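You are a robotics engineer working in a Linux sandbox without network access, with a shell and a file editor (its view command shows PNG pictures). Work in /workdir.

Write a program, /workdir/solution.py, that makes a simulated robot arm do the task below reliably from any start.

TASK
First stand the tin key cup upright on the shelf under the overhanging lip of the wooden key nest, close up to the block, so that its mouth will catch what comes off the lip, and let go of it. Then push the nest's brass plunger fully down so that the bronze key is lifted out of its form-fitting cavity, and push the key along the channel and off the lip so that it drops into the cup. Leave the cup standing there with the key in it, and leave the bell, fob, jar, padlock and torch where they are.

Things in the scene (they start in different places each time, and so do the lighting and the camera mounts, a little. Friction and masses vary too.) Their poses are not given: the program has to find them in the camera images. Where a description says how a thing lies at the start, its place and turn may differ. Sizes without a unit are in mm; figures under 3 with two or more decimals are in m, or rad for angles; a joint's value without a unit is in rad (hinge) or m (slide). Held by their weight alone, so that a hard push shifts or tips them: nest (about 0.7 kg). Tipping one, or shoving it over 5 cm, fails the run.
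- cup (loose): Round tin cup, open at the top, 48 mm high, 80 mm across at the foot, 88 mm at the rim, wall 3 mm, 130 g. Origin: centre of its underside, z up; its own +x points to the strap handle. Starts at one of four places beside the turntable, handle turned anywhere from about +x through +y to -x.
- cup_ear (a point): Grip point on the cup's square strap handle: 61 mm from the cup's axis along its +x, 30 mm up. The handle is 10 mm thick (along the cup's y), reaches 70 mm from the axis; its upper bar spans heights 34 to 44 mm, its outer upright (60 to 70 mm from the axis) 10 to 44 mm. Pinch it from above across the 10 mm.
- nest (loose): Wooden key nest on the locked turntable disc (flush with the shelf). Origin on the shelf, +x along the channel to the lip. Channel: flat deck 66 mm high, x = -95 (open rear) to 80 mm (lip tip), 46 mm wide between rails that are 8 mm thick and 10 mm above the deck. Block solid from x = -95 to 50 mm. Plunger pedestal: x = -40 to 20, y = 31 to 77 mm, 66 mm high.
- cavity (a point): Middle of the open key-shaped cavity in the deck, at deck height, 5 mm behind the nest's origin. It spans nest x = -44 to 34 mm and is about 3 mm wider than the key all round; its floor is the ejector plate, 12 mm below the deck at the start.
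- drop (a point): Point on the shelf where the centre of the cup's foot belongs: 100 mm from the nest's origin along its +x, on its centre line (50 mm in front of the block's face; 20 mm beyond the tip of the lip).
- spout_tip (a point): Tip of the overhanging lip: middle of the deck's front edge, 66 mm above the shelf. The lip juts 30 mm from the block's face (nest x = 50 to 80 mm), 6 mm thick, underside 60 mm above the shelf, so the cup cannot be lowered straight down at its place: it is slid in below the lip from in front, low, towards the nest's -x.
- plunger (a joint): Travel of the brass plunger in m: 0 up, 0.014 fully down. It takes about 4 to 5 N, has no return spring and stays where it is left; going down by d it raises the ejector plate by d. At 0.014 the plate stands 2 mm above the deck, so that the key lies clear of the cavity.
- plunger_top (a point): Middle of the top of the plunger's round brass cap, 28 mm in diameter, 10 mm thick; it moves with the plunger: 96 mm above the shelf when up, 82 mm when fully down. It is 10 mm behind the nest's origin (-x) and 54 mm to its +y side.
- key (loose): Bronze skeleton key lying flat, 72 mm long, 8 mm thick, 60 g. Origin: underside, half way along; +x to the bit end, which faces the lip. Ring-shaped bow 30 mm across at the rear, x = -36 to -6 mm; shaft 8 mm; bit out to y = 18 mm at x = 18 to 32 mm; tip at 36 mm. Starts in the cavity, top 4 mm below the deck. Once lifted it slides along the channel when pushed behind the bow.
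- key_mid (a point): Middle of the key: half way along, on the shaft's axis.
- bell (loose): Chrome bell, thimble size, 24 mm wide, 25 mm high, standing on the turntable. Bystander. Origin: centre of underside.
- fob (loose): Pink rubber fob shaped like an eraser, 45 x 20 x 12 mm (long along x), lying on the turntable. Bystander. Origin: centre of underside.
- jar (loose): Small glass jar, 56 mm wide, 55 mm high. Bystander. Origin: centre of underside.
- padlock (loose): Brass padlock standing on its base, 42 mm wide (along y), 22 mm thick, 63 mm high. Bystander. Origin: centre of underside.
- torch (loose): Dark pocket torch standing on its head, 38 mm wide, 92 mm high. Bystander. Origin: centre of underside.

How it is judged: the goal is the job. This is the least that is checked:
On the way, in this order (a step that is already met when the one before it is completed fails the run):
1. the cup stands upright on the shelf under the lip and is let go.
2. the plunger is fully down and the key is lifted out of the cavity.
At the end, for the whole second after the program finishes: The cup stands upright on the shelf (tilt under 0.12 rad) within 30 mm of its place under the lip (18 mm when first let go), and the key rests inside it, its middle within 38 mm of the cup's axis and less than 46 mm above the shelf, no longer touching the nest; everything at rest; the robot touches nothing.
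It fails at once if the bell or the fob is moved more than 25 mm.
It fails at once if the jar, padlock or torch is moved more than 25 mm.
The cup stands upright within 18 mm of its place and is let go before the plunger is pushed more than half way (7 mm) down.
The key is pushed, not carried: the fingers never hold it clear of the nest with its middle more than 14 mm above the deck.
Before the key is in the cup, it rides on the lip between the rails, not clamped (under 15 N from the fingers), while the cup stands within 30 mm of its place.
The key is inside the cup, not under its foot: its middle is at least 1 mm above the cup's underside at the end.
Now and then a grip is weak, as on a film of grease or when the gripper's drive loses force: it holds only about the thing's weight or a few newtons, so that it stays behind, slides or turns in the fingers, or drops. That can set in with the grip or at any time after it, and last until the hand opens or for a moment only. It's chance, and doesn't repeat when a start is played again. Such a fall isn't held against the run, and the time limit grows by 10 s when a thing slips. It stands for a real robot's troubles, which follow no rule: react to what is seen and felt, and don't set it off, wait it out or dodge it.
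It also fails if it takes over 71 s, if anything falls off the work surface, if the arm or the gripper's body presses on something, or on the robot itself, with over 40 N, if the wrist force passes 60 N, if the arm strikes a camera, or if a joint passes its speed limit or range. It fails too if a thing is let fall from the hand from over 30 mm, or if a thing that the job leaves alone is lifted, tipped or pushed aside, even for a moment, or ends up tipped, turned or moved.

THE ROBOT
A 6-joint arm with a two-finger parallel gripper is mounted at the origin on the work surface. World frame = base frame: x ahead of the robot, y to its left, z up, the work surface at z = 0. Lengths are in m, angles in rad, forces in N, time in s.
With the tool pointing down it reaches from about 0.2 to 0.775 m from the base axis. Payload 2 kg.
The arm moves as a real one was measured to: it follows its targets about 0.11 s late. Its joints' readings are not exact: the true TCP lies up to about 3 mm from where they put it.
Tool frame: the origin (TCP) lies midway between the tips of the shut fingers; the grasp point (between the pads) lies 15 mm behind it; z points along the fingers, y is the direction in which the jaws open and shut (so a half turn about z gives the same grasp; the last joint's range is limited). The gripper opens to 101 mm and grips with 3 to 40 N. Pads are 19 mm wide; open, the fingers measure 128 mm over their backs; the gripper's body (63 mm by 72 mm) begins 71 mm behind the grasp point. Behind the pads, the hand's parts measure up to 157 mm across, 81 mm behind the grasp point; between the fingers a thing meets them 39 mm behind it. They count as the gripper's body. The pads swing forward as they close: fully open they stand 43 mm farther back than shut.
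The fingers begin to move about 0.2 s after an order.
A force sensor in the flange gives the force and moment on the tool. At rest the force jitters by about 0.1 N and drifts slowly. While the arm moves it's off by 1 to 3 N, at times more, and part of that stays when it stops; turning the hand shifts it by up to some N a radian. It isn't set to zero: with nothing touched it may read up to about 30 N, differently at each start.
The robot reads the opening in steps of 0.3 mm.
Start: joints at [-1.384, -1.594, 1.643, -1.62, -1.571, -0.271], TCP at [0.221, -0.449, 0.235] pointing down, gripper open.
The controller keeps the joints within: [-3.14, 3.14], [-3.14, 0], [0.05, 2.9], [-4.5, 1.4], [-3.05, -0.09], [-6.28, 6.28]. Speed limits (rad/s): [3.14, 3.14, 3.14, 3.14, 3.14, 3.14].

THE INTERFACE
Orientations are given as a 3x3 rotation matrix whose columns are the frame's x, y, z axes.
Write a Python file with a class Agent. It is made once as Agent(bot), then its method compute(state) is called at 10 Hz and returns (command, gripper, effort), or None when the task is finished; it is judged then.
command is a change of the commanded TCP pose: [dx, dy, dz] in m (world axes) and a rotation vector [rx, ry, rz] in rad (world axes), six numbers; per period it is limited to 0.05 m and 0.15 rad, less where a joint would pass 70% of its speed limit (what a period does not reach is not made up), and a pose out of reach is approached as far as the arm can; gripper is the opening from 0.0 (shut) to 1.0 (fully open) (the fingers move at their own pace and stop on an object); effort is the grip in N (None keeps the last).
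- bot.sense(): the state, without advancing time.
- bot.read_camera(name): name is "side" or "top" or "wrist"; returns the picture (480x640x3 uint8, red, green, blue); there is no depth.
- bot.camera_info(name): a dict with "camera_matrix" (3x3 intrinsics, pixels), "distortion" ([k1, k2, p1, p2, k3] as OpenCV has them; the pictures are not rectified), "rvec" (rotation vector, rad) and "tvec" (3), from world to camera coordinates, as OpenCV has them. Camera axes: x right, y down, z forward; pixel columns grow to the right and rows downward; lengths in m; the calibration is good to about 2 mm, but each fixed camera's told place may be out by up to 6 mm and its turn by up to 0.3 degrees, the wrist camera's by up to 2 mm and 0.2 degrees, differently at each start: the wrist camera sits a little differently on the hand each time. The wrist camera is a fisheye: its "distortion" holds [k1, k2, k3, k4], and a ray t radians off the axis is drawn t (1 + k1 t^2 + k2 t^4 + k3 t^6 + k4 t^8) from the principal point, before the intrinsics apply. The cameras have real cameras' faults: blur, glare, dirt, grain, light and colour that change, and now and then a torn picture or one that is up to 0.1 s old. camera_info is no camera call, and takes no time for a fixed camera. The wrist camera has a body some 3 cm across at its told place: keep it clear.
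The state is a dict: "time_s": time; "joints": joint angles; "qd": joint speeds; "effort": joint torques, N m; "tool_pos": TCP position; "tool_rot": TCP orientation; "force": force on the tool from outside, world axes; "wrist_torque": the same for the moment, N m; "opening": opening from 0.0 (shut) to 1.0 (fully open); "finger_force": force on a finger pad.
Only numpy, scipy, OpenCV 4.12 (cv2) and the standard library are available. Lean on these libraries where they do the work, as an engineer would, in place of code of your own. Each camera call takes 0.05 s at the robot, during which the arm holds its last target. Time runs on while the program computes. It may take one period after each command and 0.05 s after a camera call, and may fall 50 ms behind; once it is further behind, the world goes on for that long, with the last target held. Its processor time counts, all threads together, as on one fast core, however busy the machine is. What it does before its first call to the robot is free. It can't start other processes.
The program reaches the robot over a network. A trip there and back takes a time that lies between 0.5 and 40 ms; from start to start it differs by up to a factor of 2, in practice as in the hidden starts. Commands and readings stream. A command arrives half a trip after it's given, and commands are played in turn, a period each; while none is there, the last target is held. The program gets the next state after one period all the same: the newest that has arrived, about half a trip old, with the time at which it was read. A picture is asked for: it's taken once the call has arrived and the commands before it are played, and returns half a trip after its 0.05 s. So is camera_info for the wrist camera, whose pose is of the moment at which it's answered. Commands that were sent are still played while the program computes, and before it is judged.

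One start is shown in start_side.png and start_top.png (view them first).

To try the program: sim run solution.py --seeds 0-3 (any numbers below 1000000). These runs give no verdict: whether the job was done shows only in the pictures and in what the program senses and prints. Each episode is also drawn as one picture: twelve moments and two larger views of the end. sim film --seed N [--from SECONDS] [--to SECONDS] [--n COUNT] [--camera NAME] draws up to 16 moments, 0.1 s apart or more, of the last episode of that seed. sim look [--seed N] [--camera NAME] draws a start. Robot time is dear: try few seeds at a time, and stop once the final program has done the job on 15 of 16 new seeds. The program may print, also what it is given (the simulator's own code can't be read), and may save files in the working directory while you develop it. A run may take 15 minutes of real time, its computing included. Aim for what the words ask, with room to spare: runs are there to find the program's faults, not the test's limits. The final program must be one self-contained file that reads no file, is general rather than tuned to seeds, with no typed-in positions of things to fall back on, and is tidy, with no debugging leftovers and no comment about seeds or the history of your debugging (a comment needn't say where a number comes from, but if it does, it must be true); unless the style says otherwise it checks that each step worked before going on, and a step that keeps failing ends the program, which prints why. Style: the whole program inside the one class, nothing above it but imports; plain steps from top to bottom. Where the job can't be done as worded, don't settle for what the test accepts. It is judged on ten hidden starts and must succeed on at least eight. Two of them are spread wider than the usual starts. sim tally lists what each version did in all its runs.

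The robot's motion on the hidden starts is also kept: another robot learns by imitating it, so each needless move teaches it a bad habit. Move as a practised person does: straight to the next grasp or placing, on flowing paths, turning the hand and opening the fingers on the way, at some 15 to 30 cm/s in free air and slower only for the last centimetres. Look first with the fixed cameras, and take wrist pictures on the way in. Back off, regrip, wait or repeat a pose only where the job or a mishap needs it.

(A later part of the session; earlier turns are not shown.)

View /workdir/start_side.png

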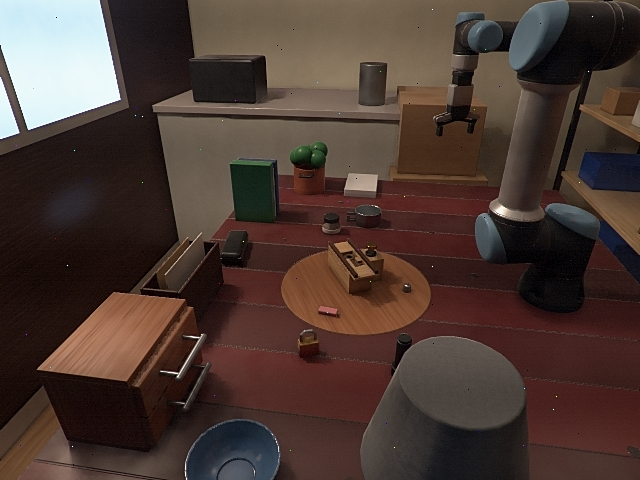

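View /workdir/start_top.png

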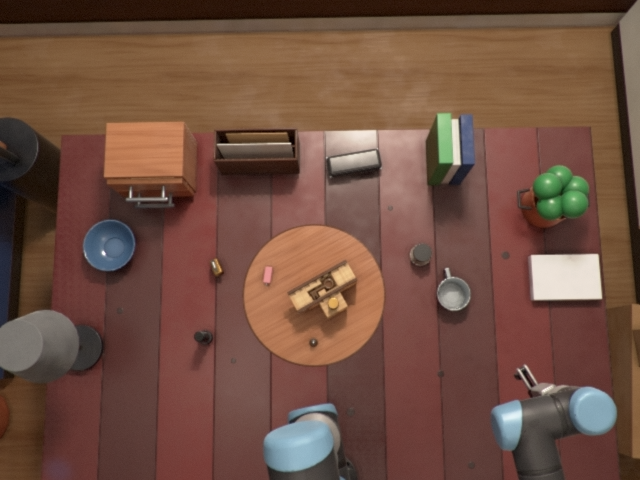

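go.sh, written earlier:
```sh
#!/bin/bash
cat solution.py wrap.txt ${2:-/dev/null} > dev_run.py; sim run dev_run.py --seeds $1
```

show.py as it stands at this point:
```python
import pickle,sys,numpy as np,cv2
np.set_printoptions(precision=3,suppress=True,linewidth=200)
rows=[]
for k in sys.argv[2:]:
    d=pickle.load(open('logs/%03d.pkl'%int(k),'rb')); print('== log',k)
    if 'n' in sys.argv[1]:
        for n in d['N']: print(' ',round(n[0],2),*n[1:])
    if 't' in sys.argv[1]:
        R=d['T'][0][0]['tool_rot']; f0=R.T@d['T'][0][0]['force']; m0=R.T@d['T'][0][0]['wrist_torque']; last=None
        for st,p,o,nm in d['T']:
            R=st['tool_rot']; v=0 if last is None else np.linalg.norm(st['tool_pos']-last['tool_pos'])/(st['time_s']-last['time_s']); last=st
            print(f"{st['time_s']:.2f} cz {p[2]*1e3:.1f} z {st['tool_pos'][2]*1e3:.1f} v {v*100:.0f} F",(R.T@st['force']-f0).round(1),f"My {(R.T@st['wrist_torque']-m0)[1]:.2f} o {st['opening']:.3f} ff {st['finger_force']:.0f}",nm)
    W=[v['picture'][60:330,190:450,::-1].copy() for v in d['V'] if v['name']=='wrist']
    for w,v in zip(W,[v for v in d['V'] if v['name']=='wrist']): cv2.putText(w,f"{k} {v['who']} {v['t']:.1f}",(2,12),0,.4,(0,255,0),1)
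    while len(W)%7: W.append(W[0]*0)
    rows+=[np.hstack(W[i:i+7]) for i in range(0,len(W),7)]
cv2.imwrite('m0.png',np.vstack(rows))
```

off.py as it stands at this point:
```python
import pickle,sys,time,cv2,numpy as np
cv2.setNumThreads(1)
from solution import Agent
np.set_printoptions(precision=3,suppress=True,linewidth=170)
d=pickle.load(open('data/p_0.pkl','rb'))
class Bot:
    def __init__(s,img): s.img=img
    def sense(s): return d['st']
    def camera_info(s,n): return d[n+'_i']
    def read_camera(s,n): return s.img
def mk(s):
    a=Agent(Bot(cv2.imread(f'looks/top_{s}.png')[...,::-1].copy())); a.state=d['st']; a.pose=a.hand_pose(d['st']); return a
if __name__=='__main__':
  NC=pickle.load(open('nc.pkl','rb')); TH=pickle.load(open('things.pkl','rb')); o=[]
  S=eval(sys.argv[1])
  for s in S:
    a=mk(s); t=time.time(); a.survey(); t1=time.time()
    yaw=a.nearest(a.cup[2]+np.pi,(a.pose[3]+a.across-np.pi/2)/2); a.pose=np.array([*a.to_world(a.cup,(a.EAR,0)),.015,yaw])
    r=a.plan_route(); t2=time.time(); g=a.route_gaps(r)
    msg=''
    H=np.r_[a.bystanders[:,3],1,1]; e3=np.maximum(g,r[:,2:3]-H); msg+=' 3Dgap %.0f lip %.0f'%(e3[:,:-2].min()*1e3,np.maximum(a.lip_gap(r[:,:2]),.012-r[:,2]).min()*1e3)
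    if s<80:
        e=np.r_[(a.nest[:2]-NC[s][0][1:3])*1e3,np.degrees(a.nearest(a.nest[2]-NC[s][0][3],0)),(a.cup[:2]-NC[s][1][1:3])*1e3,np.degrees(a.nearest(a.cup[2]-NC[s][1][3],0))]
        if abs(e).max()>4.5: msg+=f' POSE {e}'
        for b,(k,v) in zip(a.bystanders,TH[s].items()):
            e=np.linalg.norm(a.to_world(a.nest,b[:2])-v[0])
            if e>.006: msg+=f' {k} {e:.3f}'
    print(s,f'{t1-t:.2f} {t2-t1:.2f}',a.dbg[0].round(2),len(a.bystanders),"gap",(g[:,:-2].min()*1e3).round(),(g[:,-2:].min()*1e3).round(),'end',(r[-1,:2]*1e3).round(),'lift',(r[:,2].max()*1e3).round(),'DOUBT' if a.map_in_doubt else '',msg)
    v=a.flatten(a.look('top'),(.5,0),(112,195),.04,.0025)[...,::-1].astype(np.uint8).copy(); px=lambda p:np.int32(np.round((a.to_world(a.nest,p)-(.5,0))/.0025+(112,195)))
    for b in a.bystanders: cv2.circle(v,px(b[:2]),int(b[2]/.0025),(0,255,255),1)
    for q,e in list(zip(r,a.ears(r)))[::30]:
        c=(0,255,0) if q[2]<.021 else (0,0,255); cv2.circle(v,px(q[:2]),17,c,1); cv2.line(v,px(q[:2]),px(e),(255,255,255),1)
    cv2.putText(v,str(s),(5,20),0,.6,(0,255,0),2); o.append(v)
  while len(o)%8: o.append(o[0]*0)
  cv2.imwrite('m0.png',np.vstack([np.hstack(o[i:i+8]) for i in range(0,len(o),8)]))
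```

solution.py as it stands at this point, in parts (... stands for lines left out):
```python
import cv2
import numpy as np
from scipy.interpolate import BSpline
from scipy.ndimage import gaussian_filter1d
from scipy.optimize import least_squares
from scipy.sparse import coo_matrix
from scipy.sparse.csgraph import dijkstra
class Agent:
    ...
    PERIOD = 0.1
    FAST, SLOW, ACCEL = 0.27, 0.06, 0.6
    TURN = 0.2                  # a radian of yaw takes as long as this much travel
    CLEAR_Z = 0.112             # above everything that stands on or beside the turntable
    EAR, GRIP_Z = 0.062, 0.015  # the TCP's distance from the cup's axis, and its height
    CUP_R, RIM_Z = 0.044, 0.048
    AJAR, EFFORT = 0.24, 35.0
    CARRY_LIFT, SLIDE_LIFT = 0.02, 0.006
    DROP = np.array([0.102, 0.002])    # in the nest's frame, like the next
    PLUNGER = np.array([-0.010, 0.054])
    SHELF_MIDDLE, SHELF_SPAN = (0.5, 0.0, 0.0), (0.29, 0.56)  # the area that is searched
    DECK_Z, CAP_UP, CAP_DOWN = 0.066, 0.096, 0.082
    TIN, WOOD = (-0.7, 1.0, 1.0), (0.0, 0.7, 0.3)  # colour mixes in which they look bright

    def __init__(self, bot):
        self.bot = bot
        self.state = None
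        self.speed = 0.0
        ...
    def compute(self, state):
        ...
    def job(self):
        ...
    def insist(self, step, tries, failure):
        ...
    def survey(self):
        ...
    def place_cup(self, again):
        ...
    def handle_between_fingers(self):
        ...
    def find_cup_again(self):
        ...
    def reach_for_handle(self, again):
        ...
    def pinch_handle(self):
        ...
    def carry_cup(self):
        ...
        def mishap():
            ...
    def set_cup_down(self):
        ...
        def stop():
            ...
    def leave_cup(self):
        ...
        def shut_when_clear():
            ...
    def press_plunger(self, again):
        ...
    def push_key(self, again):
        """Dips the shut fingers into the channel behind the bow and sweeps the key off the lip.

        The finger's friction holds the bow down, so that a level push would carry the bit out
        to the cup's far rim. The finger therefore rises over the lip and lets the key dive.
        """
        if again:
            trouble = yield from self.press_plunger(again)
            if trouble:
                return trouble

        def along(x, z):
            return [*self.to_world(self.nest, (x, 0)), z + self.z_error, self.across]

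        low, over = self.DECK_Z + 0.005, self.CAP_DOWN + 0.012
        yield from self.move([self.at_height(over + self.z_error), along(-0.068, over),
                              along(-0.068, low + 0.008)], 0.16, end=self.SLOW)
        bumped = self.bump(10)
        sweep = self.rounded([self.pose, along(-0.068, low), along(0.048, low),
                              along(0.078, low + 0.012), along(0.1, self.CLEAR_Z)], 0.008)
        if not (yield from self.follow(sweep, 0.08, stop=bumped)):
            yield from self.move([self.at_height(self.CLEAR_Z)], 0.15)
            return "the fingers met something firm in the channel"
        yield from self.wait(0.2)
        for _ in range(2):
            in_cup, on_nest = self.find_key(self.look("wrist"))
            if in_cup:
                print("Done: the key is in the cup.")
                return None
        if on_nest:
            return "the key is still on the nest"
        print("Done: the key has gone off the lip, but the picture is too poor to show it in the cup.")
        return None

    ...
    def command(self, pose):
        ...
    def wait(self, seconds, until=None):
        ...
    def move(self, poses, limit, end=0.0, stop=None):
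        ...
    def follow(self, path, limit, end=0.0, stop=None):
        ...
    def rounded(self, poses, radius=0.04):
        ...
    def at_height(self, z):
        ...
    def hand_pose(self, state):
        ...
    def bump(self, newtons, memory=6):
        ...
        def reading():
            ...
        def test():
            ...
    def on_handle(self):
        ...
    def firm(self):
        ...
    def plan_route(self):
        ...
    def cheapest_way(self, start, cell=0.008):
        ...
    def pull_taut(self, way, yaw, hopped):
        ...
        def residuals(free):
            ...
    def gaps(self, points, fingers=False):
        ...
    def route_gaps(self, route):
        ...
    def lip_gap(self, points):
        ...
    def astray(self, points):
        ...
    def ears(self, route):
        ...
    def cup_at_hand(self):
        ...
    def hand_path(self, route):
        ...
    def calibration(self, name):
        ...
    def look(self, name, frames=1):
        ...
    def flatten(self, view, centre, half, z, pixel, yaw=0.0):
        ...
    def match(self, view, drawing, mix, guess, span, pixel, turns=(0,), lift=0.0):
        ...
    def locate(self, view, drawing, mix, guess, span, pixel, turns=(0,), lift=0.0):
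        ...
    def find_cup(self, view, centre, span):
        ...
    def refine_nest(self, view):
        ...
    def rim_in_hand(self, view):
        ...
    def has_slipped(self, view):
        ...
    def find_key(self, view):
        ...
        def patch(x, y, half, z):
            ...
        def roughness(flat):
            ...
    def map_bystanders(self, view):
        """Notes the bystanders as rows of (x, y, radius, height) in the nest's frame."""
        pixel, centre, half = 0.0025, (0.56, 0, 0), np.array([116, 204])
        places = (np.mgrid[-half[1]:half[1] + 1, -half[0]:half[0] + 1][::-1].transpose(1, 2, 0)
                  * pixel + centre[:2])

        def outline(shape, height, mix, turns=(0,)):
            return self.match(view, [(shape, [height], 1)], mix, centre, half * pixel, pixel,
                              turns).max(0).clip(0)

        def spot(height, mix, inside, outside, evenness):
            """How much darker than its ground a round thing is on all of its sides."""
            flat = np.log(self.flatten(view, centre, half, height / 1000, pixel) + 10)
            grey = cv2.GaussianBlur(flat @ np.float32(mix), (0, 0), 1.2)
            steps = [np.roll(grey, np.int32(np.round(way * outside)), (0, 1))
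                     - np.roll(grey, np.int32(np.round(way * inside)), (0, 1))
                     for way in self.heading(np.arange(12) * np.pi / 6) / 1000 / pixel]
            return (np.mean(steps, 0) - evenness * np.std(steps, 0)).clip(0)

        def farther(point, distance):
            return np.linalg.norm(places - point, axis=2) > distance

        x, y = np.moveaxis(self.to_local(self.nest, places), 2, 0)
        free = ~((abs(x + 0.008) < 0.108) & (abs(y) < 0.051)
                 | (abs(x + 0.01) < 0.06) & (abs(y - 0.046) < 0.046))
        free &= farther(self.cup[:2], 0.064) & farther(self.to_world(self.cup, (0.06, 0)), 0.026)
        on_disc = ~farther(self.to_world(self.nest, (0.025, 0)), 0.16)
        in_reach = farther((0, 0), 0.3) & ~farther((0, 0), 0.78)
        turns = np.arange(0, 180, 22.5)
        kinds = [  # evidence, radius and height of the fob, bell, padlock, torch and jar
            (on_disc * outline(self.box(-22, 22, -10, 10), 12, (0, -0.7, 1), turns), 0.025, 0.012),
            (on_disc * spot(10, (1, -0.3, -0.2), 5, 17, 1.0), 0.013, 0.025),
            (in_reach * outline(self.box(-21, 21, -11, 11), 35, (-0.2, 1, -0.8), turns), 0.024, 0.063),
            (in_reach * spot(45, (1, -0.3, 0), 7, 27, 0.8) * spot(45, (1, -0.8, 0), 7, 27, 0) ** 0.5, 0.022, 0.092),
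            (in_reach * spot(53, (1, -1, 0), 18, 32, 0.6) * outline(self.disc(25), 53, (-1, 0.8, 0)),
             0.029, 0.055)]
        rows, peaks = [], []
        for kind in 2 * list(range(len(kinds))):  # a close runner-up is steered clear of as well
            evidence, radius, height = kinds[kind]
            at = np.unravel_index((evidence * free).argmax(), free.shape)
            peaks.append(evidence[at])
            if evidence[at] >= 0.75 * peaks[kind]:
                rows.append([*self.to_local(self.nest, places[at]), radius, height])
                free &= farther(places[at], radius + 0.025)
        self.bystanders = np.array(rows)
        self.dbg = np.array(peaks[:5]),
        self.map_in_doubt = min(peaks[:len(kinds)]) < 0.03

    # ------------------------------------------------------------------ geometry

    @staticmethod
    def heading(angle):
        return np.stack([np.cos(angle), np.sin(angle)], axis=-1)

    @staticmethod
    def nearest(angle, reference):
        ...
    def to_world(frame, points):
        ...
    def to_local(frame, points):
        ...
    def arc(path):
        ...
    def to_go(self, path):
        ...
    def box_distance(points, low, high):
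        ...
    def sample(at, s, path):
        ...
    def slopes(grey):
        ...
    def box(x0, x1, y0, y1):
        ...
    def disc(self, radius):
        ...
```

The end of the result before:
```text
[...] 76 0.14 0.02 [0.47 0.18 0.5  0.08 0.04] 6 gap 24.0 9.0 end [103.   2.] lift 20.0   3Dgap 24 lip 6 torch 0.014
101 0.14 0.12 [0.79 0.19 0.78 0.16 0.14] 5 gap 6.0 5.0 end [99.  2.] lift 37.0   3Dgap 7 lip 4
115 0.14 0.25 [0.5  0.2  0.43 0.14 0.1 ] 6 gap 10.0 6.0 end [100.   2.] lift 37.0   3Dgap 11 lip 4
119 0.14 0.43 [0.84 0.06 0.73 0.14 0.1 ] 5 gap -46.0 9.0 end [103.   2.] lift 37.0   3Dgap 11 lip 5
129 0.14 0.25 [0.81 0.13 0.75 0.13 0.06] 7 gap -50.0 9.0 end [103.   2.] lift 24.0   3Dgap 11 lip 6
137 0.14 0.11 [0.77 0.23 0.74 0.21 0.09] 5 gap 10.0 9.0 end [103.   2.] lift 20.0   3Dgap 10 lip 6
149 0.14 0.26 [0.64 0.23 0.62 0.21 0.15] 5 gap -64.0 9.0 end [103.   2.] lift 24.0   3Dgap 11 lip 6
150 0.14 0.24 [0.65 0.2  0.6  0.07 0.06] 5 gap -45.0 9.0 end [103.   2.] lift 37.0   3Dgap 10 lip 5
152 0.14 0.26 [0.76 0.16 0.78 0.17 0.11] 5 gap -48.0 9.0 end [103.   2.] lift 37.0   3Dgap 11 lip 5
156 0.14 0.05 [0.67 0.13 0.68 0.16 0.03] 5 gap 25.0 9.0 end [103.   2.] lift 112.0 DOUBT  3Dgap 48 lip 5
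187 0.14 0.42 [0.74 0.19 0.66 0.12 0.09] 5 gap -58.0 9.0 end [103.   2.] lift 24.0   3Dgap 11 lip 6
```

```bash
cd /workdir; python3 - <<'E'
s=open('solution.py').read()
def rep(a,b):
    global s
    assert s.count(a)==1,a
    s=s.replace(a,b)
def between(a,b,new):
    global s
    i=s.index(a); j=s.index(b,i); s=s[:i]+new+s[j:]
between("        in_reach = farther","    # ------------------------------------------------------------------ geometry",'''        free &= farther((0, 0), 0.3) & ~farther((0, 0), 0.8)
        inner = ~farther((0, 0), 0.74) & (abs(places[..., 1]) < 0.44)
        turns = np.arange(0, 180, 22.5)
        fob = outline(self.box(-22, 22, -10, 10), 12, (0, -0.7, 1), turns)
        bell = spot(10, (1, -0.3, -0.2), 5, 17, 1.0)
        padlock = outline(self.box(-21, 21, -11, 11), 35, (-0.2, 1, -0.8), turns)
        torch = spot(45, (1, -0.3, 0), 7, 27, 0.8) * spot(45, (1, -0.8, 0), 7, 27, 0) ** 0.5
        jar = spot(53, (1, -1, 0), 18, 32, 0.6) * outline(self.disc(25), 53, (-1, 0.8, 0))
        kinds = [(fob, 0.025, 0.012), (bell, 0.013, 0.025),  # evidence, radius, height
                 (padlock, 0.024, 0.063), (torch, 0.022, 0.092), (jar, 0.029, 0.055)]
        # First each thing's likeliest place away from the clutter, then any close rival to it.
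        rows, peaks = [], []
        for areas in (2 * [on_disc] + 3 * [inner],) * 2 + (2 * [on_disc] + 3 * [~inner],):
            for kind, ((evidence, radius, height), area) in enumerate(zip(kinds, areas)):
                evidence = evidence * (free & area)
                at = np.unravel_index(evidence.argmax(), free.shape)
                peaks.append(evidence[at])
                if evidence[at] > 0.72 * peaks[kind]:
                    rows.append([*self.to_local(self.nest, places[at]), radius, height])
                    free &= farther(places[at], radius + 0.025)
        self.bystanders = np.array(rows)
        self.dbg = np.array(peaks[:5]),
        self.map_in_doubt = min(peaks[:len(kinds)]) < 0.035

''')
open('solution.py','w').write(s)
E
cat > crops.py <<'E'
from off import *
o=[[] for _ in range(7)]; P=[]
for s in range(80,200):
    a=mk(s); a.survey(); v=a.look('top')
    L=[(a.to_world(a.nest,b[:2]),z,.00125,b[2]) for b,z in zip(a.bystanders[:5],(.012,.01,.035,.045,.053))]
    P.append([l[0] for l in L[2:]]+[a.cup[:2],a.nest[:2]])
    for k,(p,z,px,r) in enumerate(L):
        f=a.flatten(v,p,(31,31),z,px)[...,::-1].astype(np.uint8).copy(); cv2.circle(f,(31,31),int(r/px),(0,0,255) if a.map_in_doubt else (0,255,0),1); cv2.putText(f,str(s),(0,9),0,.33,(255,255,255),1); o[k].append(f)
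    o[5].append(a.flatten(v,a.cup,(31,31),.048,.0025,a.cup[2])[...,::-1].astype(np.uint8)); o[6].append(a.flatten(v,a.nest,(31,31),.066,.0034,a.nest[2])[...,::-1].astype(np.uint8))
cv2.imwrite('m1.png',np.vstack([np.hstack(x[i:i+30]) for x in o for i in range(0,120,30)]))
P=np.array(P); print(P.min(0),P.max(0),np.linalg.norm(P,axis=2).max(0))
E
python3 crops.py;  OMP_NUM_THREADS=1 python3 off.py "range(200)" > o.txt; awk '{for(i=1;i<=NF;i++) if($i=="3Dgap" && ($(i+1)<10 || $(i+3)<4 || NF>i+3 || /DOUBT/)) print}' o.txt; grep -c 'lift 20.0' o.txt
```

View /workdir/m1.png

```text
[[ 0.355 -0.38 ]
 [ 0.358 -0.377]
 [ 0.333 -0.38 ]
 [ 0.308 -0.443]
 [ 0.464 -0.18 ]] [[0.613 0.355]
 [0.625 0.355]
 [0.623 0.353]
 [0.653 0.397]
 [0.695 0.085]] [0.692 0.687 0.715 0.717 0.697]
3 0.15 0.04 [0.74 0.19 0.72 0.19 0.1 ] 5 gap 25.0 9.0 end [103.   2.] lift 20.0   3Dgap 25 lip 6 torch 0.014
11 0.17 0.17 [0.66 0.1  0.69 0.03 0.02] 9 gap -12.0 9.0 end [103.   2.] lift 112.0 DOUBT  3Dgap 14 lip 5
17 0.15 0.13 [0.81 0.24 0.82 0.03 0.06] 7 gap -27.0 8.0 end [102.   2.] lift 112.0 DOUBT  3Dgap 19 lip 5 torch 0.239 jar 0.091
30 0.15 0.28 [0.76 0.2  0.69 0.22 0.16] 5 gap -46.0 9.0 end [103.   2.] lift 37.0   3Dgap 9 lip 5
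32 0.15 0.03 [0.69 0.24 0.65 0.09 0.02] 7 gap 27.0 9.0 end [103.   2.] lift 112.0 DOUBT  3Dgap 27 lip 5
33 0.15 0.04 [0.81 0.23 0.73 0.06 0.16] 7 gap 25.0 9.0 end [103.   2.] lift 20.0   3Dgap 25 lip 6 torch 0.358
34 0.14 0.03 [0.77 0.2  0.76 0.15 0.15] 5 gap 24.0 9.0 end [103.   2.] lift 20.0   3Dgap 24 lip 6 torch 0.008
37 0.15 0.04 [0.81 0.2  0.7  0.15 0.11] 6 gap 27.0 9.0 end [103.   2.] lift 20.0   3Dgap 27 lip 6 torch 0.007
53 0.14 0.05 [0.77 0.19 0.8  0.17 0.11] 5 gap 25.0 9.0 end [103.   2.] lift 20.0   3Dgap 25 lip 6 torch 0.020
65 0.14 0.21 [0.62 0.16 0.42 0.2  0.12] 7 gap -60.0 9.0 end [103.   1.] lift 75.0   3Dgap -4 lip 4
68 0.14 0.32 [0.73 0.17 0.74 0.19 0.12] 6 gap -46.0 4.0 end [98.  4.] lift 37.0   3Dgap 5 lip 4
69 0.13 0.07 [0.61 0.23 0.54 0.16 0.1 ] 5 gap 23.0 9.0 end [103.   2.] lift 20.0   3Dgap 23 lip 6 torch 0.020
70 0.13 0.05 [0.81 0.19 0.8  0.18 0.13] 5 gap 24.0 9.0 end [103.   2.] lift 20.0   3Dgap 24 lip 6 torch 0.013
76 0.14 0.03 [0.47 0.18 0.5  0.08 0.04] 6 gap 24.0 9.0 end [103.   2.] lift 20.0   3Dgap 24 lip 6 torch 0.014
101 0.14 0.12 [0.79 0.19 0.78 0.16 0.14] 5 gap 6.0 5.0 end [99.  2.] lift 37.0   3Dgap 7 lip 4
151 0.15 0.09 [0.65 0.19 0.57 0.12 0.03] 7 gap 24.0 9.0 end [103.   2.] lift 112.0 DOUBT  3Dgap 25 lip 4
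156 0.15 0.26 [0.67 0.13 0.68 0.16 0.02] 8 gap -45.0 9.0 end [103.   2.] lift 112.0 DOUBT  3Dgap 40 lip 5
176
```

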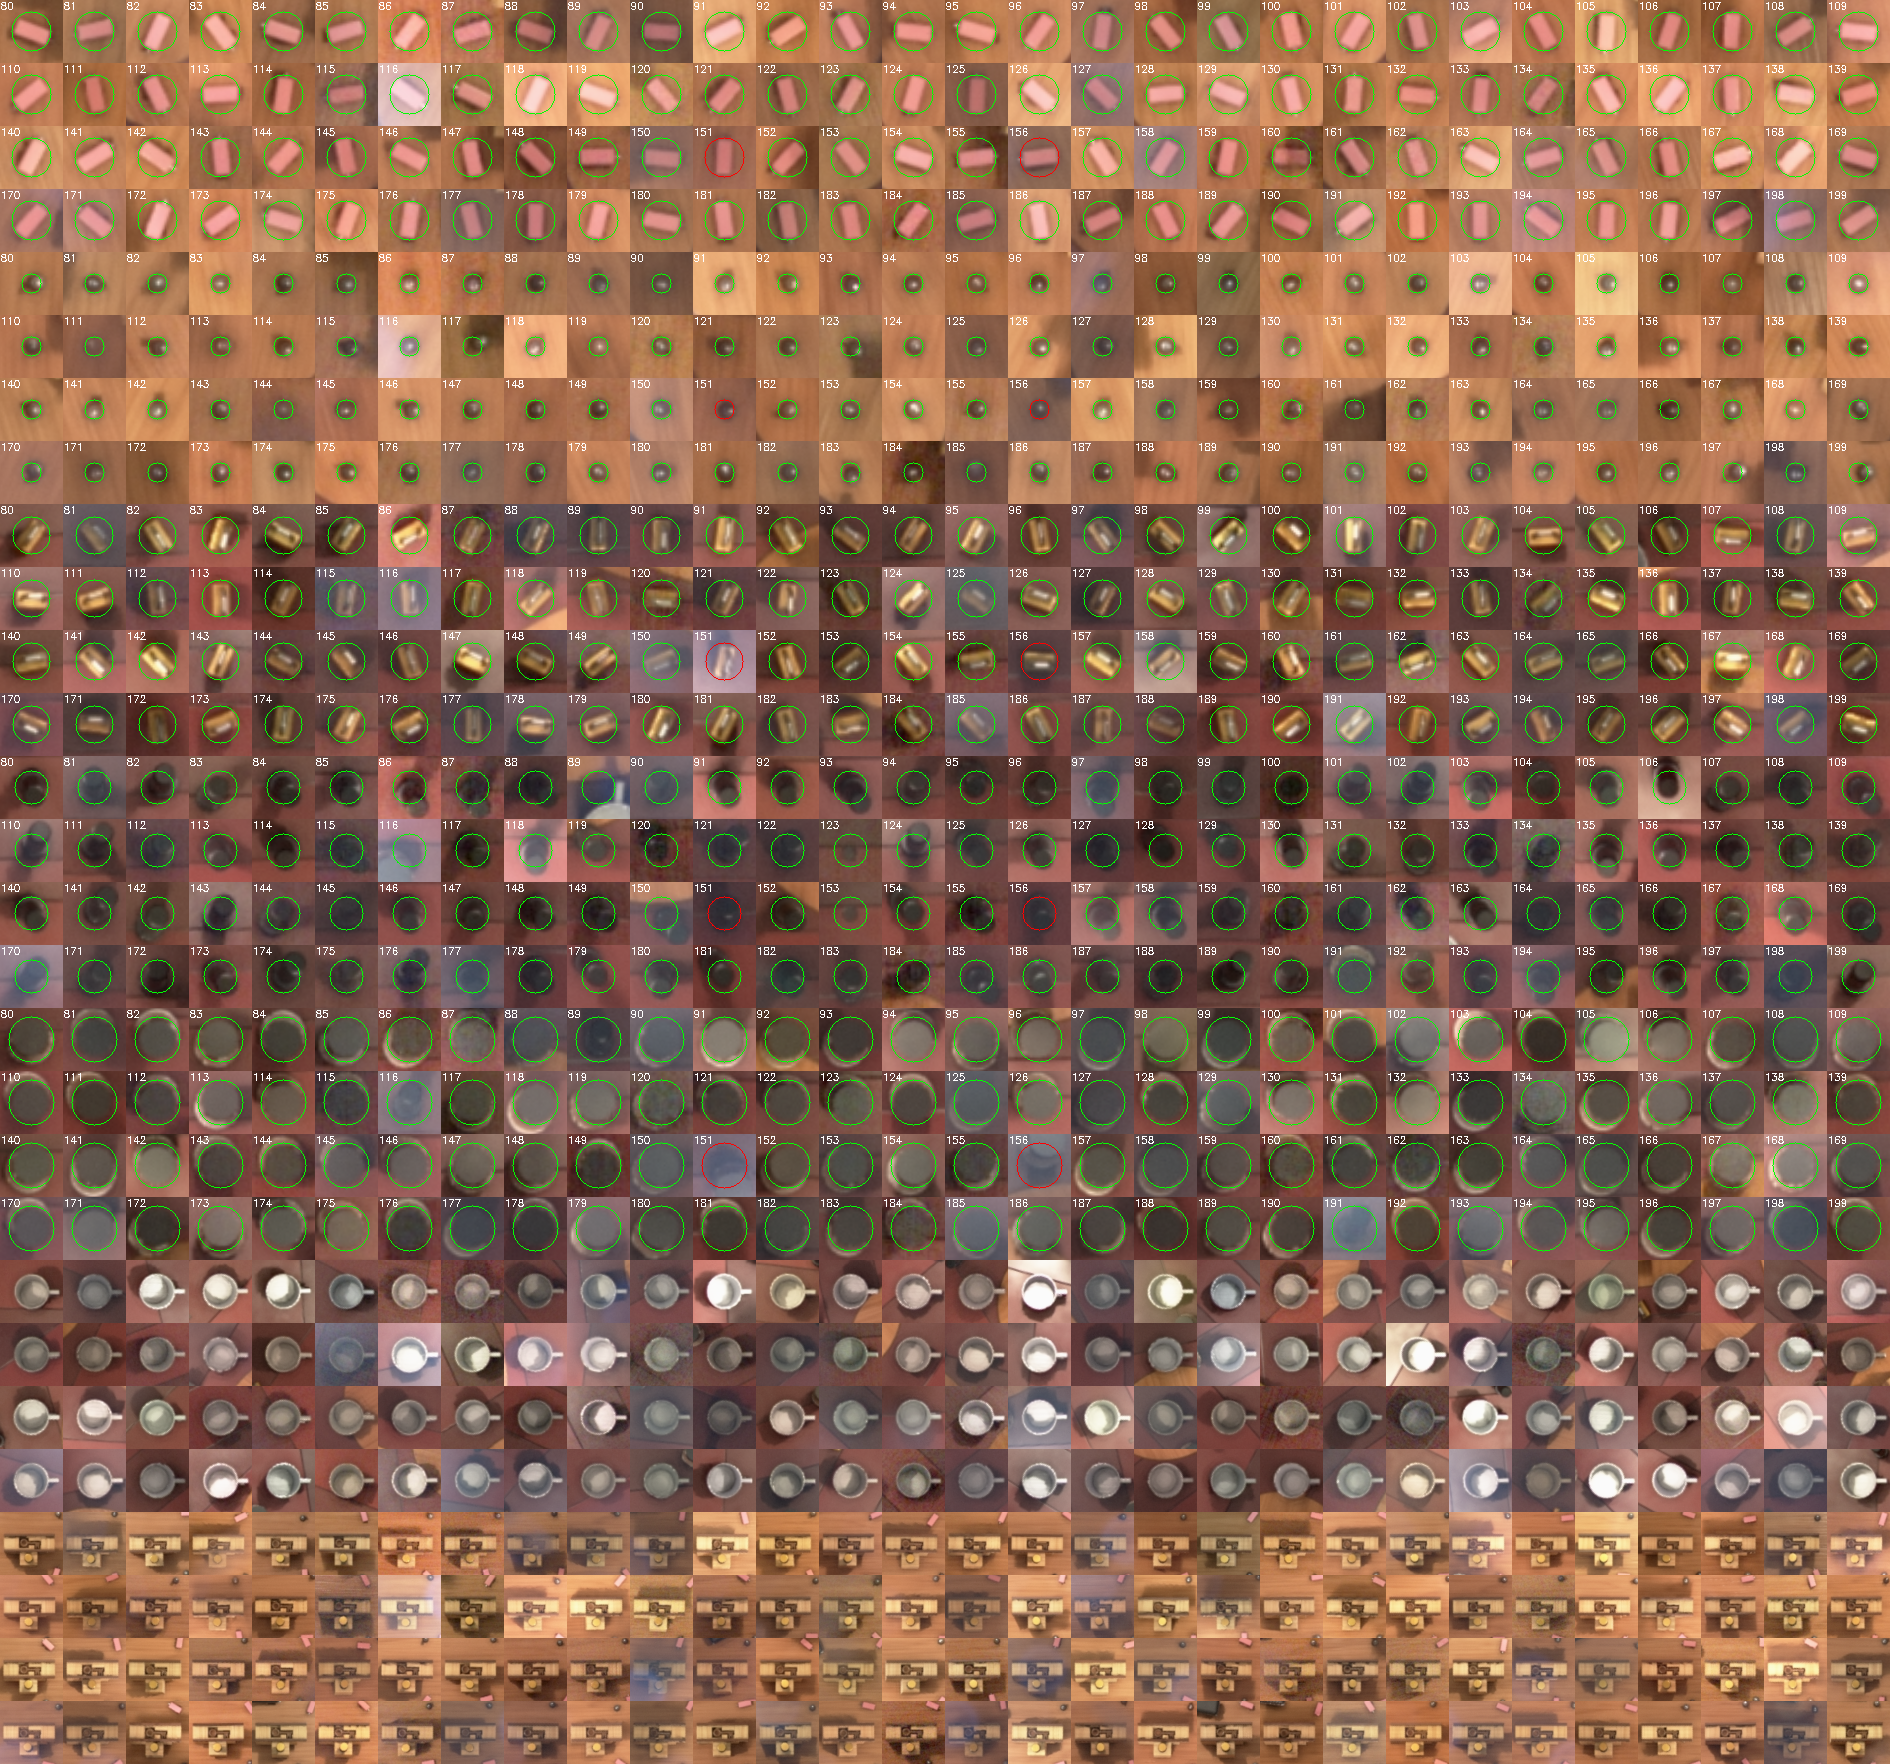

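```bash
cd /workdir; python3 - <<'E'
s=open('solution.py').read()
def rep(a,b):
    global s
    assert s.count(a)==1,a
    s=s.replace(a,b)
rep("(0, -0.7, 1), turns)","(0, -0.7, 1), turns) ** 2")
rep("(-0.2, 1, -0.8), turns)","(-0.2, 1, -0.8), turns) ** 2")
rep("""        free &= farther((0, 0), 0.3)""","""        free &= farther(self.to_world(self.nest, self.DROP), 0.06)
        free &= farther((0, 0), 0.3)""")
rep("""        self.dbg = np.array(peaks[:5]),
""","")
open('solution.py','w').write(s)
w=open('wrap.txt').read()
w=w.replace("            s.look('wrist'); s.look('top'); s.look('side')\n","")
w=w.replace("    def note(","""    def job(s):
        try: yield from super().job()
        except RuntimeError as e: print('STOPPED',e)
        print('job ended at %.1f'%s.state['time_s'])
        s.look('wrist'); s.look('side')
        yield from s.move([s.at_height(.2),[.3,-.38,.25,s.pose[3]]],.45); yield from s.wait(.3); s.look('top',3)
    def note(""").replace("names[2:-1]","names[3:-1]")
open('wrap.txt','w').write(w)
E
sed -i 's/a.dbg\[0\].round(2),//' off.py
cat > ver.py <<'E'
import pickle,sys,numpy as np,cv2
from solution import Agent
np.set_printoptions(precision=1,suppress=True,linewidth=200)
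a=Agent(None); T=[]
for k in sys.argv[1:]:
    d=pickle.load(open('logs/%03d.pkl'%int(k),'rb'))
    for v in d['V']: v['model']=cv2.fisheye if v['name']=='wrist' else cv2
    v0,v1=d['V'][0],d['V'][-1]
    r,_=a.locate(v0,a.nest_drawing,a.WOOD,d['V'][-1]['nest'],.02,.001,np.arange(-4,4.1,.5))
    def shift(p,z,h):
        A=a.flatten(v0,p,(h,h),z,.0005); B=a.flatten(v1,p,(h+30,h+30),z,.0005)
        m=cv2.matchTemplate(B,A,cv2.TM_CCOEFF_NORMED); _,s,_,q=cv2.minMaxLoc(m); return '%.1f(%.2f)'%(np.hypot(q[0]-30,q[1]-30)/2,s)
    n1,_=a.locate(v1,a.nest_drawing,a.WOOD,r,.01,.001,np.arange(-3,3.1,.5))
    c,sc=a.locate(v1,a.rim_drawing,a.TIN,(*a.to_world(n1,(.1,0)),0),.03,.001)
    ff=min([st['finger_force'] for st,p,o,nm in d['T'] if 'carry_cup' in nm] or [0])
    print(k,'moved',[shift(a.to_world(r,b[:2]),b[3]*.7,int(b[2]*2000)+6) for b in d['by'][:5]],'nest',(n1-r)*(1e3,1e3,57),'cup',a.to_local(n1,c[:2])*1e3,'minff %.0f'%ff,'lift %.0f'%(d['route'][:,2].max()*1e3))
    v=[v for v in d['V'] if v['name']=='wrist'][-1]; n=v['nest']
    f=a.flatten(v,a.to_world(n,(.1,.005)),(100,100),.007,.0006,n[2])[...,::-1].astype(np.uint8).copy(); cv2.putText(f,k,(5,20),0,.7,(0,255,0),2)
    t=a.flatten(v1,a.to_world(n1,(.095,0)),(100,100),.03,.0006,n1[2])[...,::-1].astype(np.uint8)
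    v=d['V'][-2]; p=v['rotation']@(np.r_[a.to_world(n,(.095,0)),.045]-v['eye']); q=v['lens'][0]@p/p[2]; x,y=int(q[0]),int(q[1])
    T.append(np.hstack([f,t,cv2.resize(v['picture'][y-28:y+28,x-28:x+28,::-1],(201,201),interpolation=cv2.INTER_CUBIC)]))
while len(T)%3: T.append(T[0]*0)
cv2.imwrite('m1.png',np.vstack([np.hstack(T[i:i+3]) for i in range(0,len(T),3)]))
E
./go.sh 11,15,17,27,30,68,71,101 | grep -v drawn; python3 ver.py $(seq 9 16); python3 show.py n $(seq 9 16)
```

View /workdir/m1.png

```text
seed 11: ran (21.5 s, 0.17 s of it while the program computed)
  peaks (forces smoothed over 0.04 s; joint_speed as a share of its limit): {'wrist_N': 21.29, 'joint_speed': 0.34}
  printed:
    Done: the key is in the cup.
    job ended at 17.1
    log 9
seed 15: ran (21.98 s, 0.62 s of it while the program computed)
  peaks (forces smoothed over 0.04 s; joint_speed as a share of its limit): {'wrist_N': 22.59, 'joint_speed': 0.33}
  printed:
    Done: the key is in the cup.
    job ended at 17.5
    log 12
seed 17: ran (22.39 s, 0.17 s of it while the program computed)
  peaks (forces smoothed over 0.04 s; joint_speed as a share of its limit): {'wrist_N': 25.31, 'joint_speed': 0.36}
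  printed:
    Done: the key is in the cup.
    job ended at 18.0
    log 11
seed 27: ran (21.94 s, 0.18 s of it while the program computed)
  peaks (forces smoothed over 0.04 s; joint_speed as a share of its limit): {'wrist_N': 21.58, 'joint_speed': 0.4}
  printed:
    Done: the key is in the cup.
    job ended at 17.9
    log 10
seed 30: ran (20.67 s, 0.35 s of it while the program computed)
  peaks (forces smoothed over 0.04 s; joint_speed as a share of its limit): {'wrist_N': 23.56, 'joint_speed': 0.32}
  printed:
    Done: the key is in the cup.
    job ended at 16.1
    log 13
seed 68: ran (23.78 s, 0.53 s of it while the program computed)
  peaks (forces smoothed over 0.04 s; joint_speed as a share of its limit): {'wrist_N': 21.5, 'joint_speed': 0.45}
  printed:
    Done: the key is in the cup.
    job ended at 19.2
    log 16
seed 71: ran (20.57 s, 0.35 s of it while the program computed)
  peaks (forces smoothed over 0.04 s; joint_speed as a share of its limit): {'wrist_N': 25.5, 'joint_speed': 0.33}
  printed:
    Done: the key is in the cup.
    job ended at 16.0
    log 14
seed 101: ran (21.41 s, 0.17 s of it while the program computed)
  peaks (forces smoothed over 0.04 s; joint_speed as a share of its limit): {'wrist_N': 22.32, 'joint_speed': 0.36}
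  printed:
    Done: the key is in the cup.
    job ended at 16.9
    log 15
8 run
9 moved ['2.1(0.85)', '0.5(0.95)', '0.7(0.96)', '1.0(0.95)', '17.5(0.47)'] nest [ 0.  -1.  -0.5] cup [103.1   2.7] minff 31 lift 112
10 moved ['1.0(0.92)', '0.0(1.00)', '0.0(1.00)', '0.0(1.00)', '0.0(1.00)'] nest [-3.   1.  -0.5] cup [104.1  -0.2] minff 31 lift 20
11 moved ['0.0(1.00)', '0.0(1.00)', '0.0(1.00)', '4.3(0.55)', '0.0(1.00)'] nest [ 1.   0.  -0.5] cup [102.8   1.4] minff 31 lift 112
12 moved ['0.0(1.00)', '0.0(1.00)', '0.0(1.00)', '0.0(1.00)', '0.0(1.00)'] nest [ 0. -1.  0.] cup [101.8   3.1] minff 0 lift 24
13 moved ['0.0(1.00)', '0.0(0.99)', '0.0(1.00)', '0.0(0.99)', '0.0(1.00)'] nest [ 1.  0. -1.] cup [104.3   3.6] minff 0 lift 37
14 moved ['0.0(1.00)', '0.0(0.99)', '0.0(1.00)', '0.0(0.98)', '0.0(0.99)'] nest [ 0.   1.  -0.5] cup [98.5  4.2] minff 0 lift 20
15 moved ['0.0(1.00)', '0.0(0.84)', '0.0(1.00)', '0.5(0.99)', '1.0(0.94)'] nest [1. 0. 0.] cup [102.3   2.8] minff 31 lift 37
16 moved ['0.0(1.00)', '0.0(0.99)', '0.0(1.00)', '0.0(1.00)', '3.5(0.79)'] nest [0. 0. 0.] cup [98.3  2.2] minff 0 lift 37
== log 9
  0.29 survey score 0.40 moved [20. 20.] 60.0
  0.35 survey score 0.50 moved [-1.2 -1.3] 3.0
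  0.35 find_cup score 0.81 moved [-12.5 342.5] 0.0
  0.35 find_cup score 0.85 moved [0. 0.] 132.0
  0.4 find_cup score 0.84 moved [-1.  0.] 0.0
  4.45 reach_for_handle score 0.87 moved [6. 1.] -2.0
  5.55 in hand (np.float64(4.5), array([62.,  0.]))
  6.15 in hand (np.float64(4.9), array([62., -0.]))
  8.74 in hand (np.float64(4.5), array([62.,  0.]))
  8.74 refine_nest score 0.48 moved [1.2 1.3] 0.0
  12.13 refine_nest score 0.50 moved [-2.5  0. ] 1.0
  12.13 leave_cup score 0.51 moved [-1. -2.] 0.0
  12.13 cup in nest [101.9  -2. ]
== log 10
  0.25 survey score 0.61 moved [ -15. -125.] 80.0
  0.32 survey score 0.44 moved [2.5 0. ] -1.0
  0.32 find_cup score 0.88 moved [ 142.5 -217.5] 0.0
  0.32 find_cup score 0.84 moved [ 0. -2.] 174.0
  0.37 find_cup score 0.86 moved [0. 1.] 0.0
  2.92 reach_for_handle score 0.85 moved [-4.  4.] 0.0
  4.0 in hand (np.float64(3.6), array([61.1, -1.1]))
  4.58 in hand (np.float64(3.8), array([61. , -0.1]))
  9.47 in hand (np.float64(4.0), array([61.4, -0.8]))
  9.47 refine_nest score 0.38 moved [2.5 0. ] 2.0
  12.94 refine_nest score 0.35 moved [-1.2  1.3] -1.0
  12.94 leave_cup score 0.50 moved [ 0. -2.] 0.0
  12.94 cup in nest [100.3   1.1]
== log 11
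  0.29 survey score 0.44 moved [30. -5.] 80.0
  0.35 survey score 0.51 moved [-2.5 -2.5] 2.0
  0.35 find_cup score 0.85 moved [-55. 280.] 0.0
  0.35 find_cup score 0.86 moved [0. 0.] 258.0
  0.4 find_cup score 0.88 moved [1. 0.] -2.0
  4.36 reach_for_handle score 0.87 moved [ 6. -7.] 0.0
  5.46 in hand (np.float64(1.2), array([61. , -0.2]))
  6.05 in hand (np.float64(1.8), array([61.8,  1. ]))
  9.94 in hand (np.float64(3.1), array([61.8,  1. ]))
  9.94 refine_nest score 0.48 moved [2.5 0. ] 0.0
  13.03 refine_nest score 0.48 moved [-1.2  1.2] 0.0
  13.03 leave_cup score 0.51 moved [-1.  2.] 0.0
  13.03 cup in nest [102.2   1.7]
== log 12
  0.26 survey score 0.54 moved [ 40. 110.] 60.0
  0.33 survey score 0.51 moved [3.8 0. ] 4.0
  0.33 find_cup score 0.85 moved [  20. -425.] 0.0
  0.33 find_cup score 0.86 moved [-2.  2.] 138.0
  0.38 find_cup score 0.88 moved [0. 0.] 0.0
  2.21 reach_for_handle score 0.89 moved [ 1. -2.] 0.0
  3.74 in hand (np.float64(2.2), array([62.1,  1.4]))
  4.22 in hand (np.float64(2.4), array([62.1,  1.4]))
  9.01 in hand (np.float64(2.8), array([61.7,  1. ]))
  9.01 refine_nest score 0.53 moved [ 0.  -2.5] 0.0
  12.49 refine_nest score 0.52 moved [0.  1.3] 0.0
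  12.49 leave_cup score 0.58 moved [0. 2.] 0.0
  12.49 cup in nest [102.7   2.1]
== log 13
  0.29 survey score 0.52 moved [110.  65.] 100.0
  0.36 survey score 0.61 moved [-1.2  0. ] -5.0
  0.36 find_cup score 0.87 moved [  35. -375.] 0.0
  0.36 find_cup score 0.86 moved [0. 2.] 174.0
  0.42 find_cup score 0.89 moved [-1. -1.] -2.0
  2.47 reach_for_handle score 0.83 moved [1. 2.] 0.0
  3.73 in hand (np.float64(3.3), array([61. , -0.1]))
  4.22 in hand (np.float64(3.5), array([61. , -0.1]))
  7.92 in hand (np.float64(3.4), array([61. , -0.2]))
  7.92 refine_nest score 0.47 moved [2.5 0. ] 1.0
  11.11 refine_nest score 0.58 moved [-1.2 -1.3] 0.0
  11.11 leave_cup score 0.54 moved [-1.  0.] 0.0
  11.11 cup in nest [104.    0.8]
== log 14
  0.29 survey score 0.58 moved [40. 90.] 100.0
  0.36 survey score 0.65 moved [0.  1.3] -2.0
  0.36 find_cup score 0.83 moved [  17.5 -215. ] 0.0
  0.36 find_cup score 0.86 moved [-2.  0.] 78.0
  0.41 find_cup score 0.86 moved [1. 1.] 2.0
  2.88 reach_for_handle score 0.76 moved [ 8. -2.] 0.0
  4.12 in hand (np.float64(3.7), array([62.,  0.]))
  4.62 in hand (np.float64(4.0), array([61.8,  1. ]))
  7.82 in hand (np.float64(4.1), array([62.7,  1.2]))
  7.82 refine_nest score 0.62 moved [-1.2  0. ] 0.0
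  11.01 refine_nest score 0.66 moved [ 0.  -1.3] -1.0
  11.01 leave_cup score 0.42 moved [0. 2.] 0.0
  11.01 cup in nest [100.2   5.7]
== log 15
  0.28 survey score 0.50 moved [105.  80.] 100.0
  0.34 survey score 0.56 moved [-1.2 -1.3] -5.0
  0.34 find_cup score 0.85 moved [-40.  237.5] 0.0
  0.34 find_cup score 0.85 moved [0. 0.] 102.0
  0.39 find_cup score 0.84 moved [0. 1.] 0.0
  4.13 reach_for_handle score 0.84 moved [-1.  2.] 0.0
  5.22 in hand (np.float64(2.6), array([62., -0.]))
  5.81 in hand (np.float64(3.0), array([62.,  0.]))
  7.89 in hand (np.float64(3.2), array([62.,  0.]))
  7.89 refine_nest score 0.46 moved [ 0.  -1.3] 1.0
  11.88 refine_nest score 0.56 moved [-3.8  0. ] 0.0
  11.88 leave_cup score 0.41 moved [0. 1.] 0.0
  11.88 cup in nest [99.6 -2.2]
== log 16
  0.33 survey score 0.57 moved [ 80. 115.] 100.0
  0.33 survey score 0.60 moved [0. 0.] -3.0
  0.33 find_cup score 0.86 moved [-102.5 -385. ] 0.0
  0.4 find_cup score 0.88 moved [0. 0.] 342.0
  0.4 find_cup score 0.91 moved [1. 2.] -4.0
  3.17 reach_for_handle score 0.90 moved [-14.  -4.] 0.0
  4.59 in hand (np.float64(2.8), array([61.6,  0.9]))
  5.08 in hand (np.float64(2.7), array([61.6,  0.9]))
  9.96 in hand (np.float64(3.1), array([61.1,  0.3]))
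  9.96 refine_nest score 0.43 moved [ 6.2 -1.3] 1.0
  14.25 refine_nest score 0.57 moved [-3.8  1.3] 0.0
  14.25 leave_cup score 0.46 moved [-1.  0.] 0.0
  14.25 cup in nest [95.5  0.8]
```

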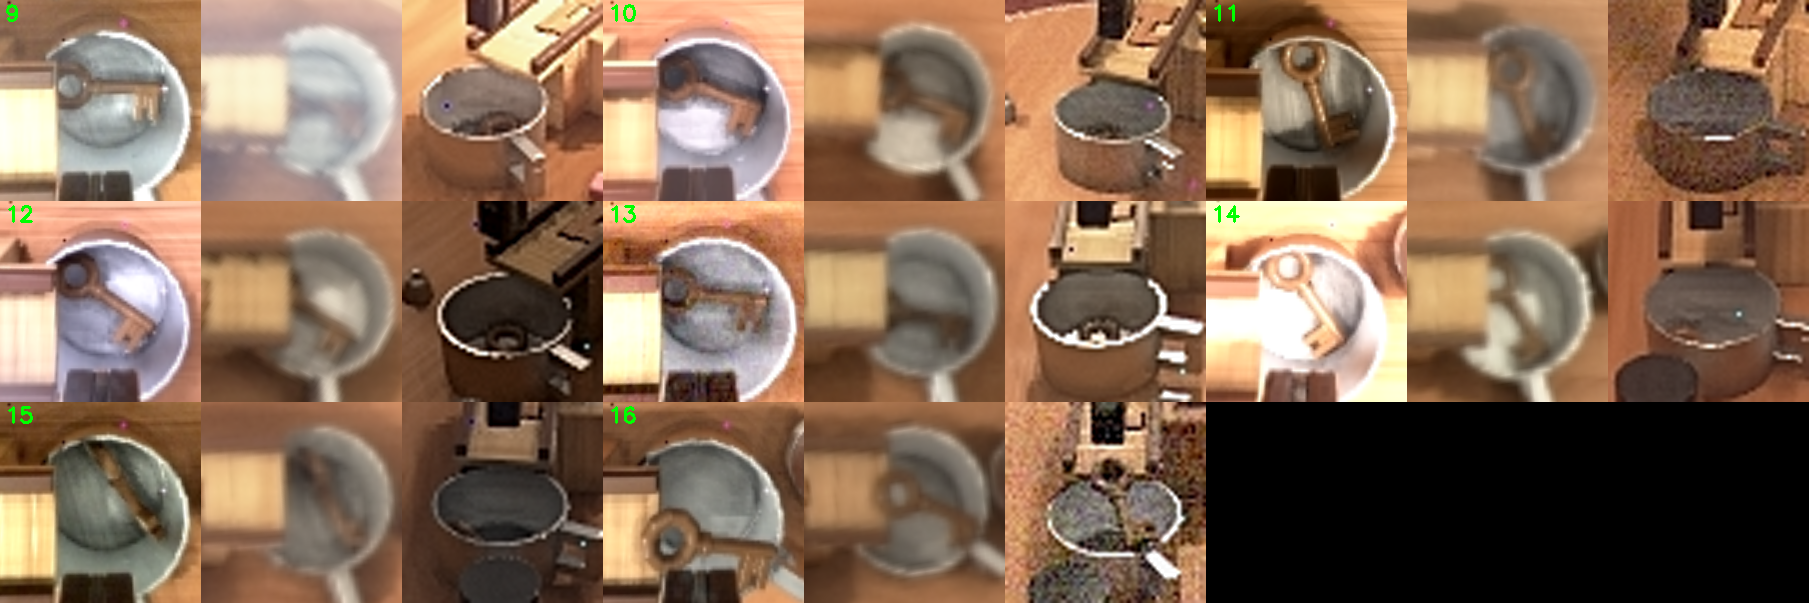

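```bash
cd /workdir; python3 - <<'E'
s=open('solution.py').read()
a="""along(0.048, low),
                              along(0.078, low + 0.012), along(0.1, self.CLEAR_Z)], 0.008)"""
assert a in s
s=s.replace(a,"""along(self.RISE, low),
                              along(self.RISE + 0.03, low + 0.012), along(0.1, self.CLEAR_Z)], 0.008)""").replace("    DECK_Z, CAP_UP","    RISE = 0.04\n    DECK_Z, CAP_UP")
open('solution.py','w').write(s)
E
echo "    RISE = 0.030" > x2.txt; ./go.sh 1,7,13 x2.txt | grep -E 'seed.*ran|:.*the|log'; ./go.sh 68,19,20,22 | grep -E 'seed.*ran|:.*the|log'; python3 ver.py $(seq 17 23)
```

View /workdir/m1.png

```text
seed 1: ran (18.72 s, 0.18 s of it while the program computed)
    Done: the key is in the cup.
    log 18
seed 7: ran (20.92 s, 0.18 s of it while the program computed)
    Done: the key is in the cup.
    log 17
seed 13: ran (32.9 s, 0.17 s of it while the program computed)
    15.5 s: the key is still on the nest
    22.0 s: the key is still on the nest
    28.4 s: the key is still on the nest
    log 19
seed 68: ran (23.72 s, 0.47 s of it while the program computed)
    Done: the key is in the cup.
    log 23
seed 19: ran (21.62 s, 0.18 s of it while the program computed)
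    Done: the key is in the cup.
    log 21
seed 20: ran (19.36 s, 0.17 s of it while the program computed)
    Done: the key is in the cup.
    log 22
seed 22: ran (19.82 s, 0.17 s of it while the program computed)
    Done: the key is in the cup.
    log 20
17 moved ['0.0(1.00)', '0.0(1.00)', '0.0(1.00)', '0.0(1.00)', '0.0(1.00)'] nest [ 1.   1.  -0.5] cup [103.6   2.1] minff 31 lift 20
18 moved ['0.0(0.99)', '0.0(1.00)', '0.0(1.00)', '0.5(0.97)', '0.0(1.00)'] nest [0. 0. 0.] cup [104.    1.4] minff 32 lift 20
19 moved ['0.0(0.99)', '0.0(0.99)', '0.0(1.00)', '0.0(0.99)', '0.0(0.98)'] nest [1. 1. 0.] cup [101.7   1.5] minff 30 lift 20
20 moved ['1.6(0.94)', '0.0(1.00)', '0.0(0.99)', '0.0(1.00)', '0.0(1.00)'] nest [ 1.   0.  -0.5] cup [104.4   2.4] minff 31 lift 20
21 moved ['0.0(1.00)', '0.0(1.00)', '0.0(1.00)', '0.0(1.00)', '0.0(1.00)'] nest [ 0.  -1.  -0.5] cup [103.2   2.6] minff 31 lift 20
22 moved ['0.5(0.96)', '1.8(0.74)', '0.7(0.94)', '2.1(0.88)', '0.0(0.87)'] nest [-1.   0.   0.5] cup [104.1   3.9] minff 31 lift 20
23 moved ['0.0(1.00)', '0.0(0.99)', '0.0(1.00)', '0.0(1.00)', '3.5(0.80)'] nest [0. 0. 0.] cup [98.3  2.2] minff 0 lift 37
```

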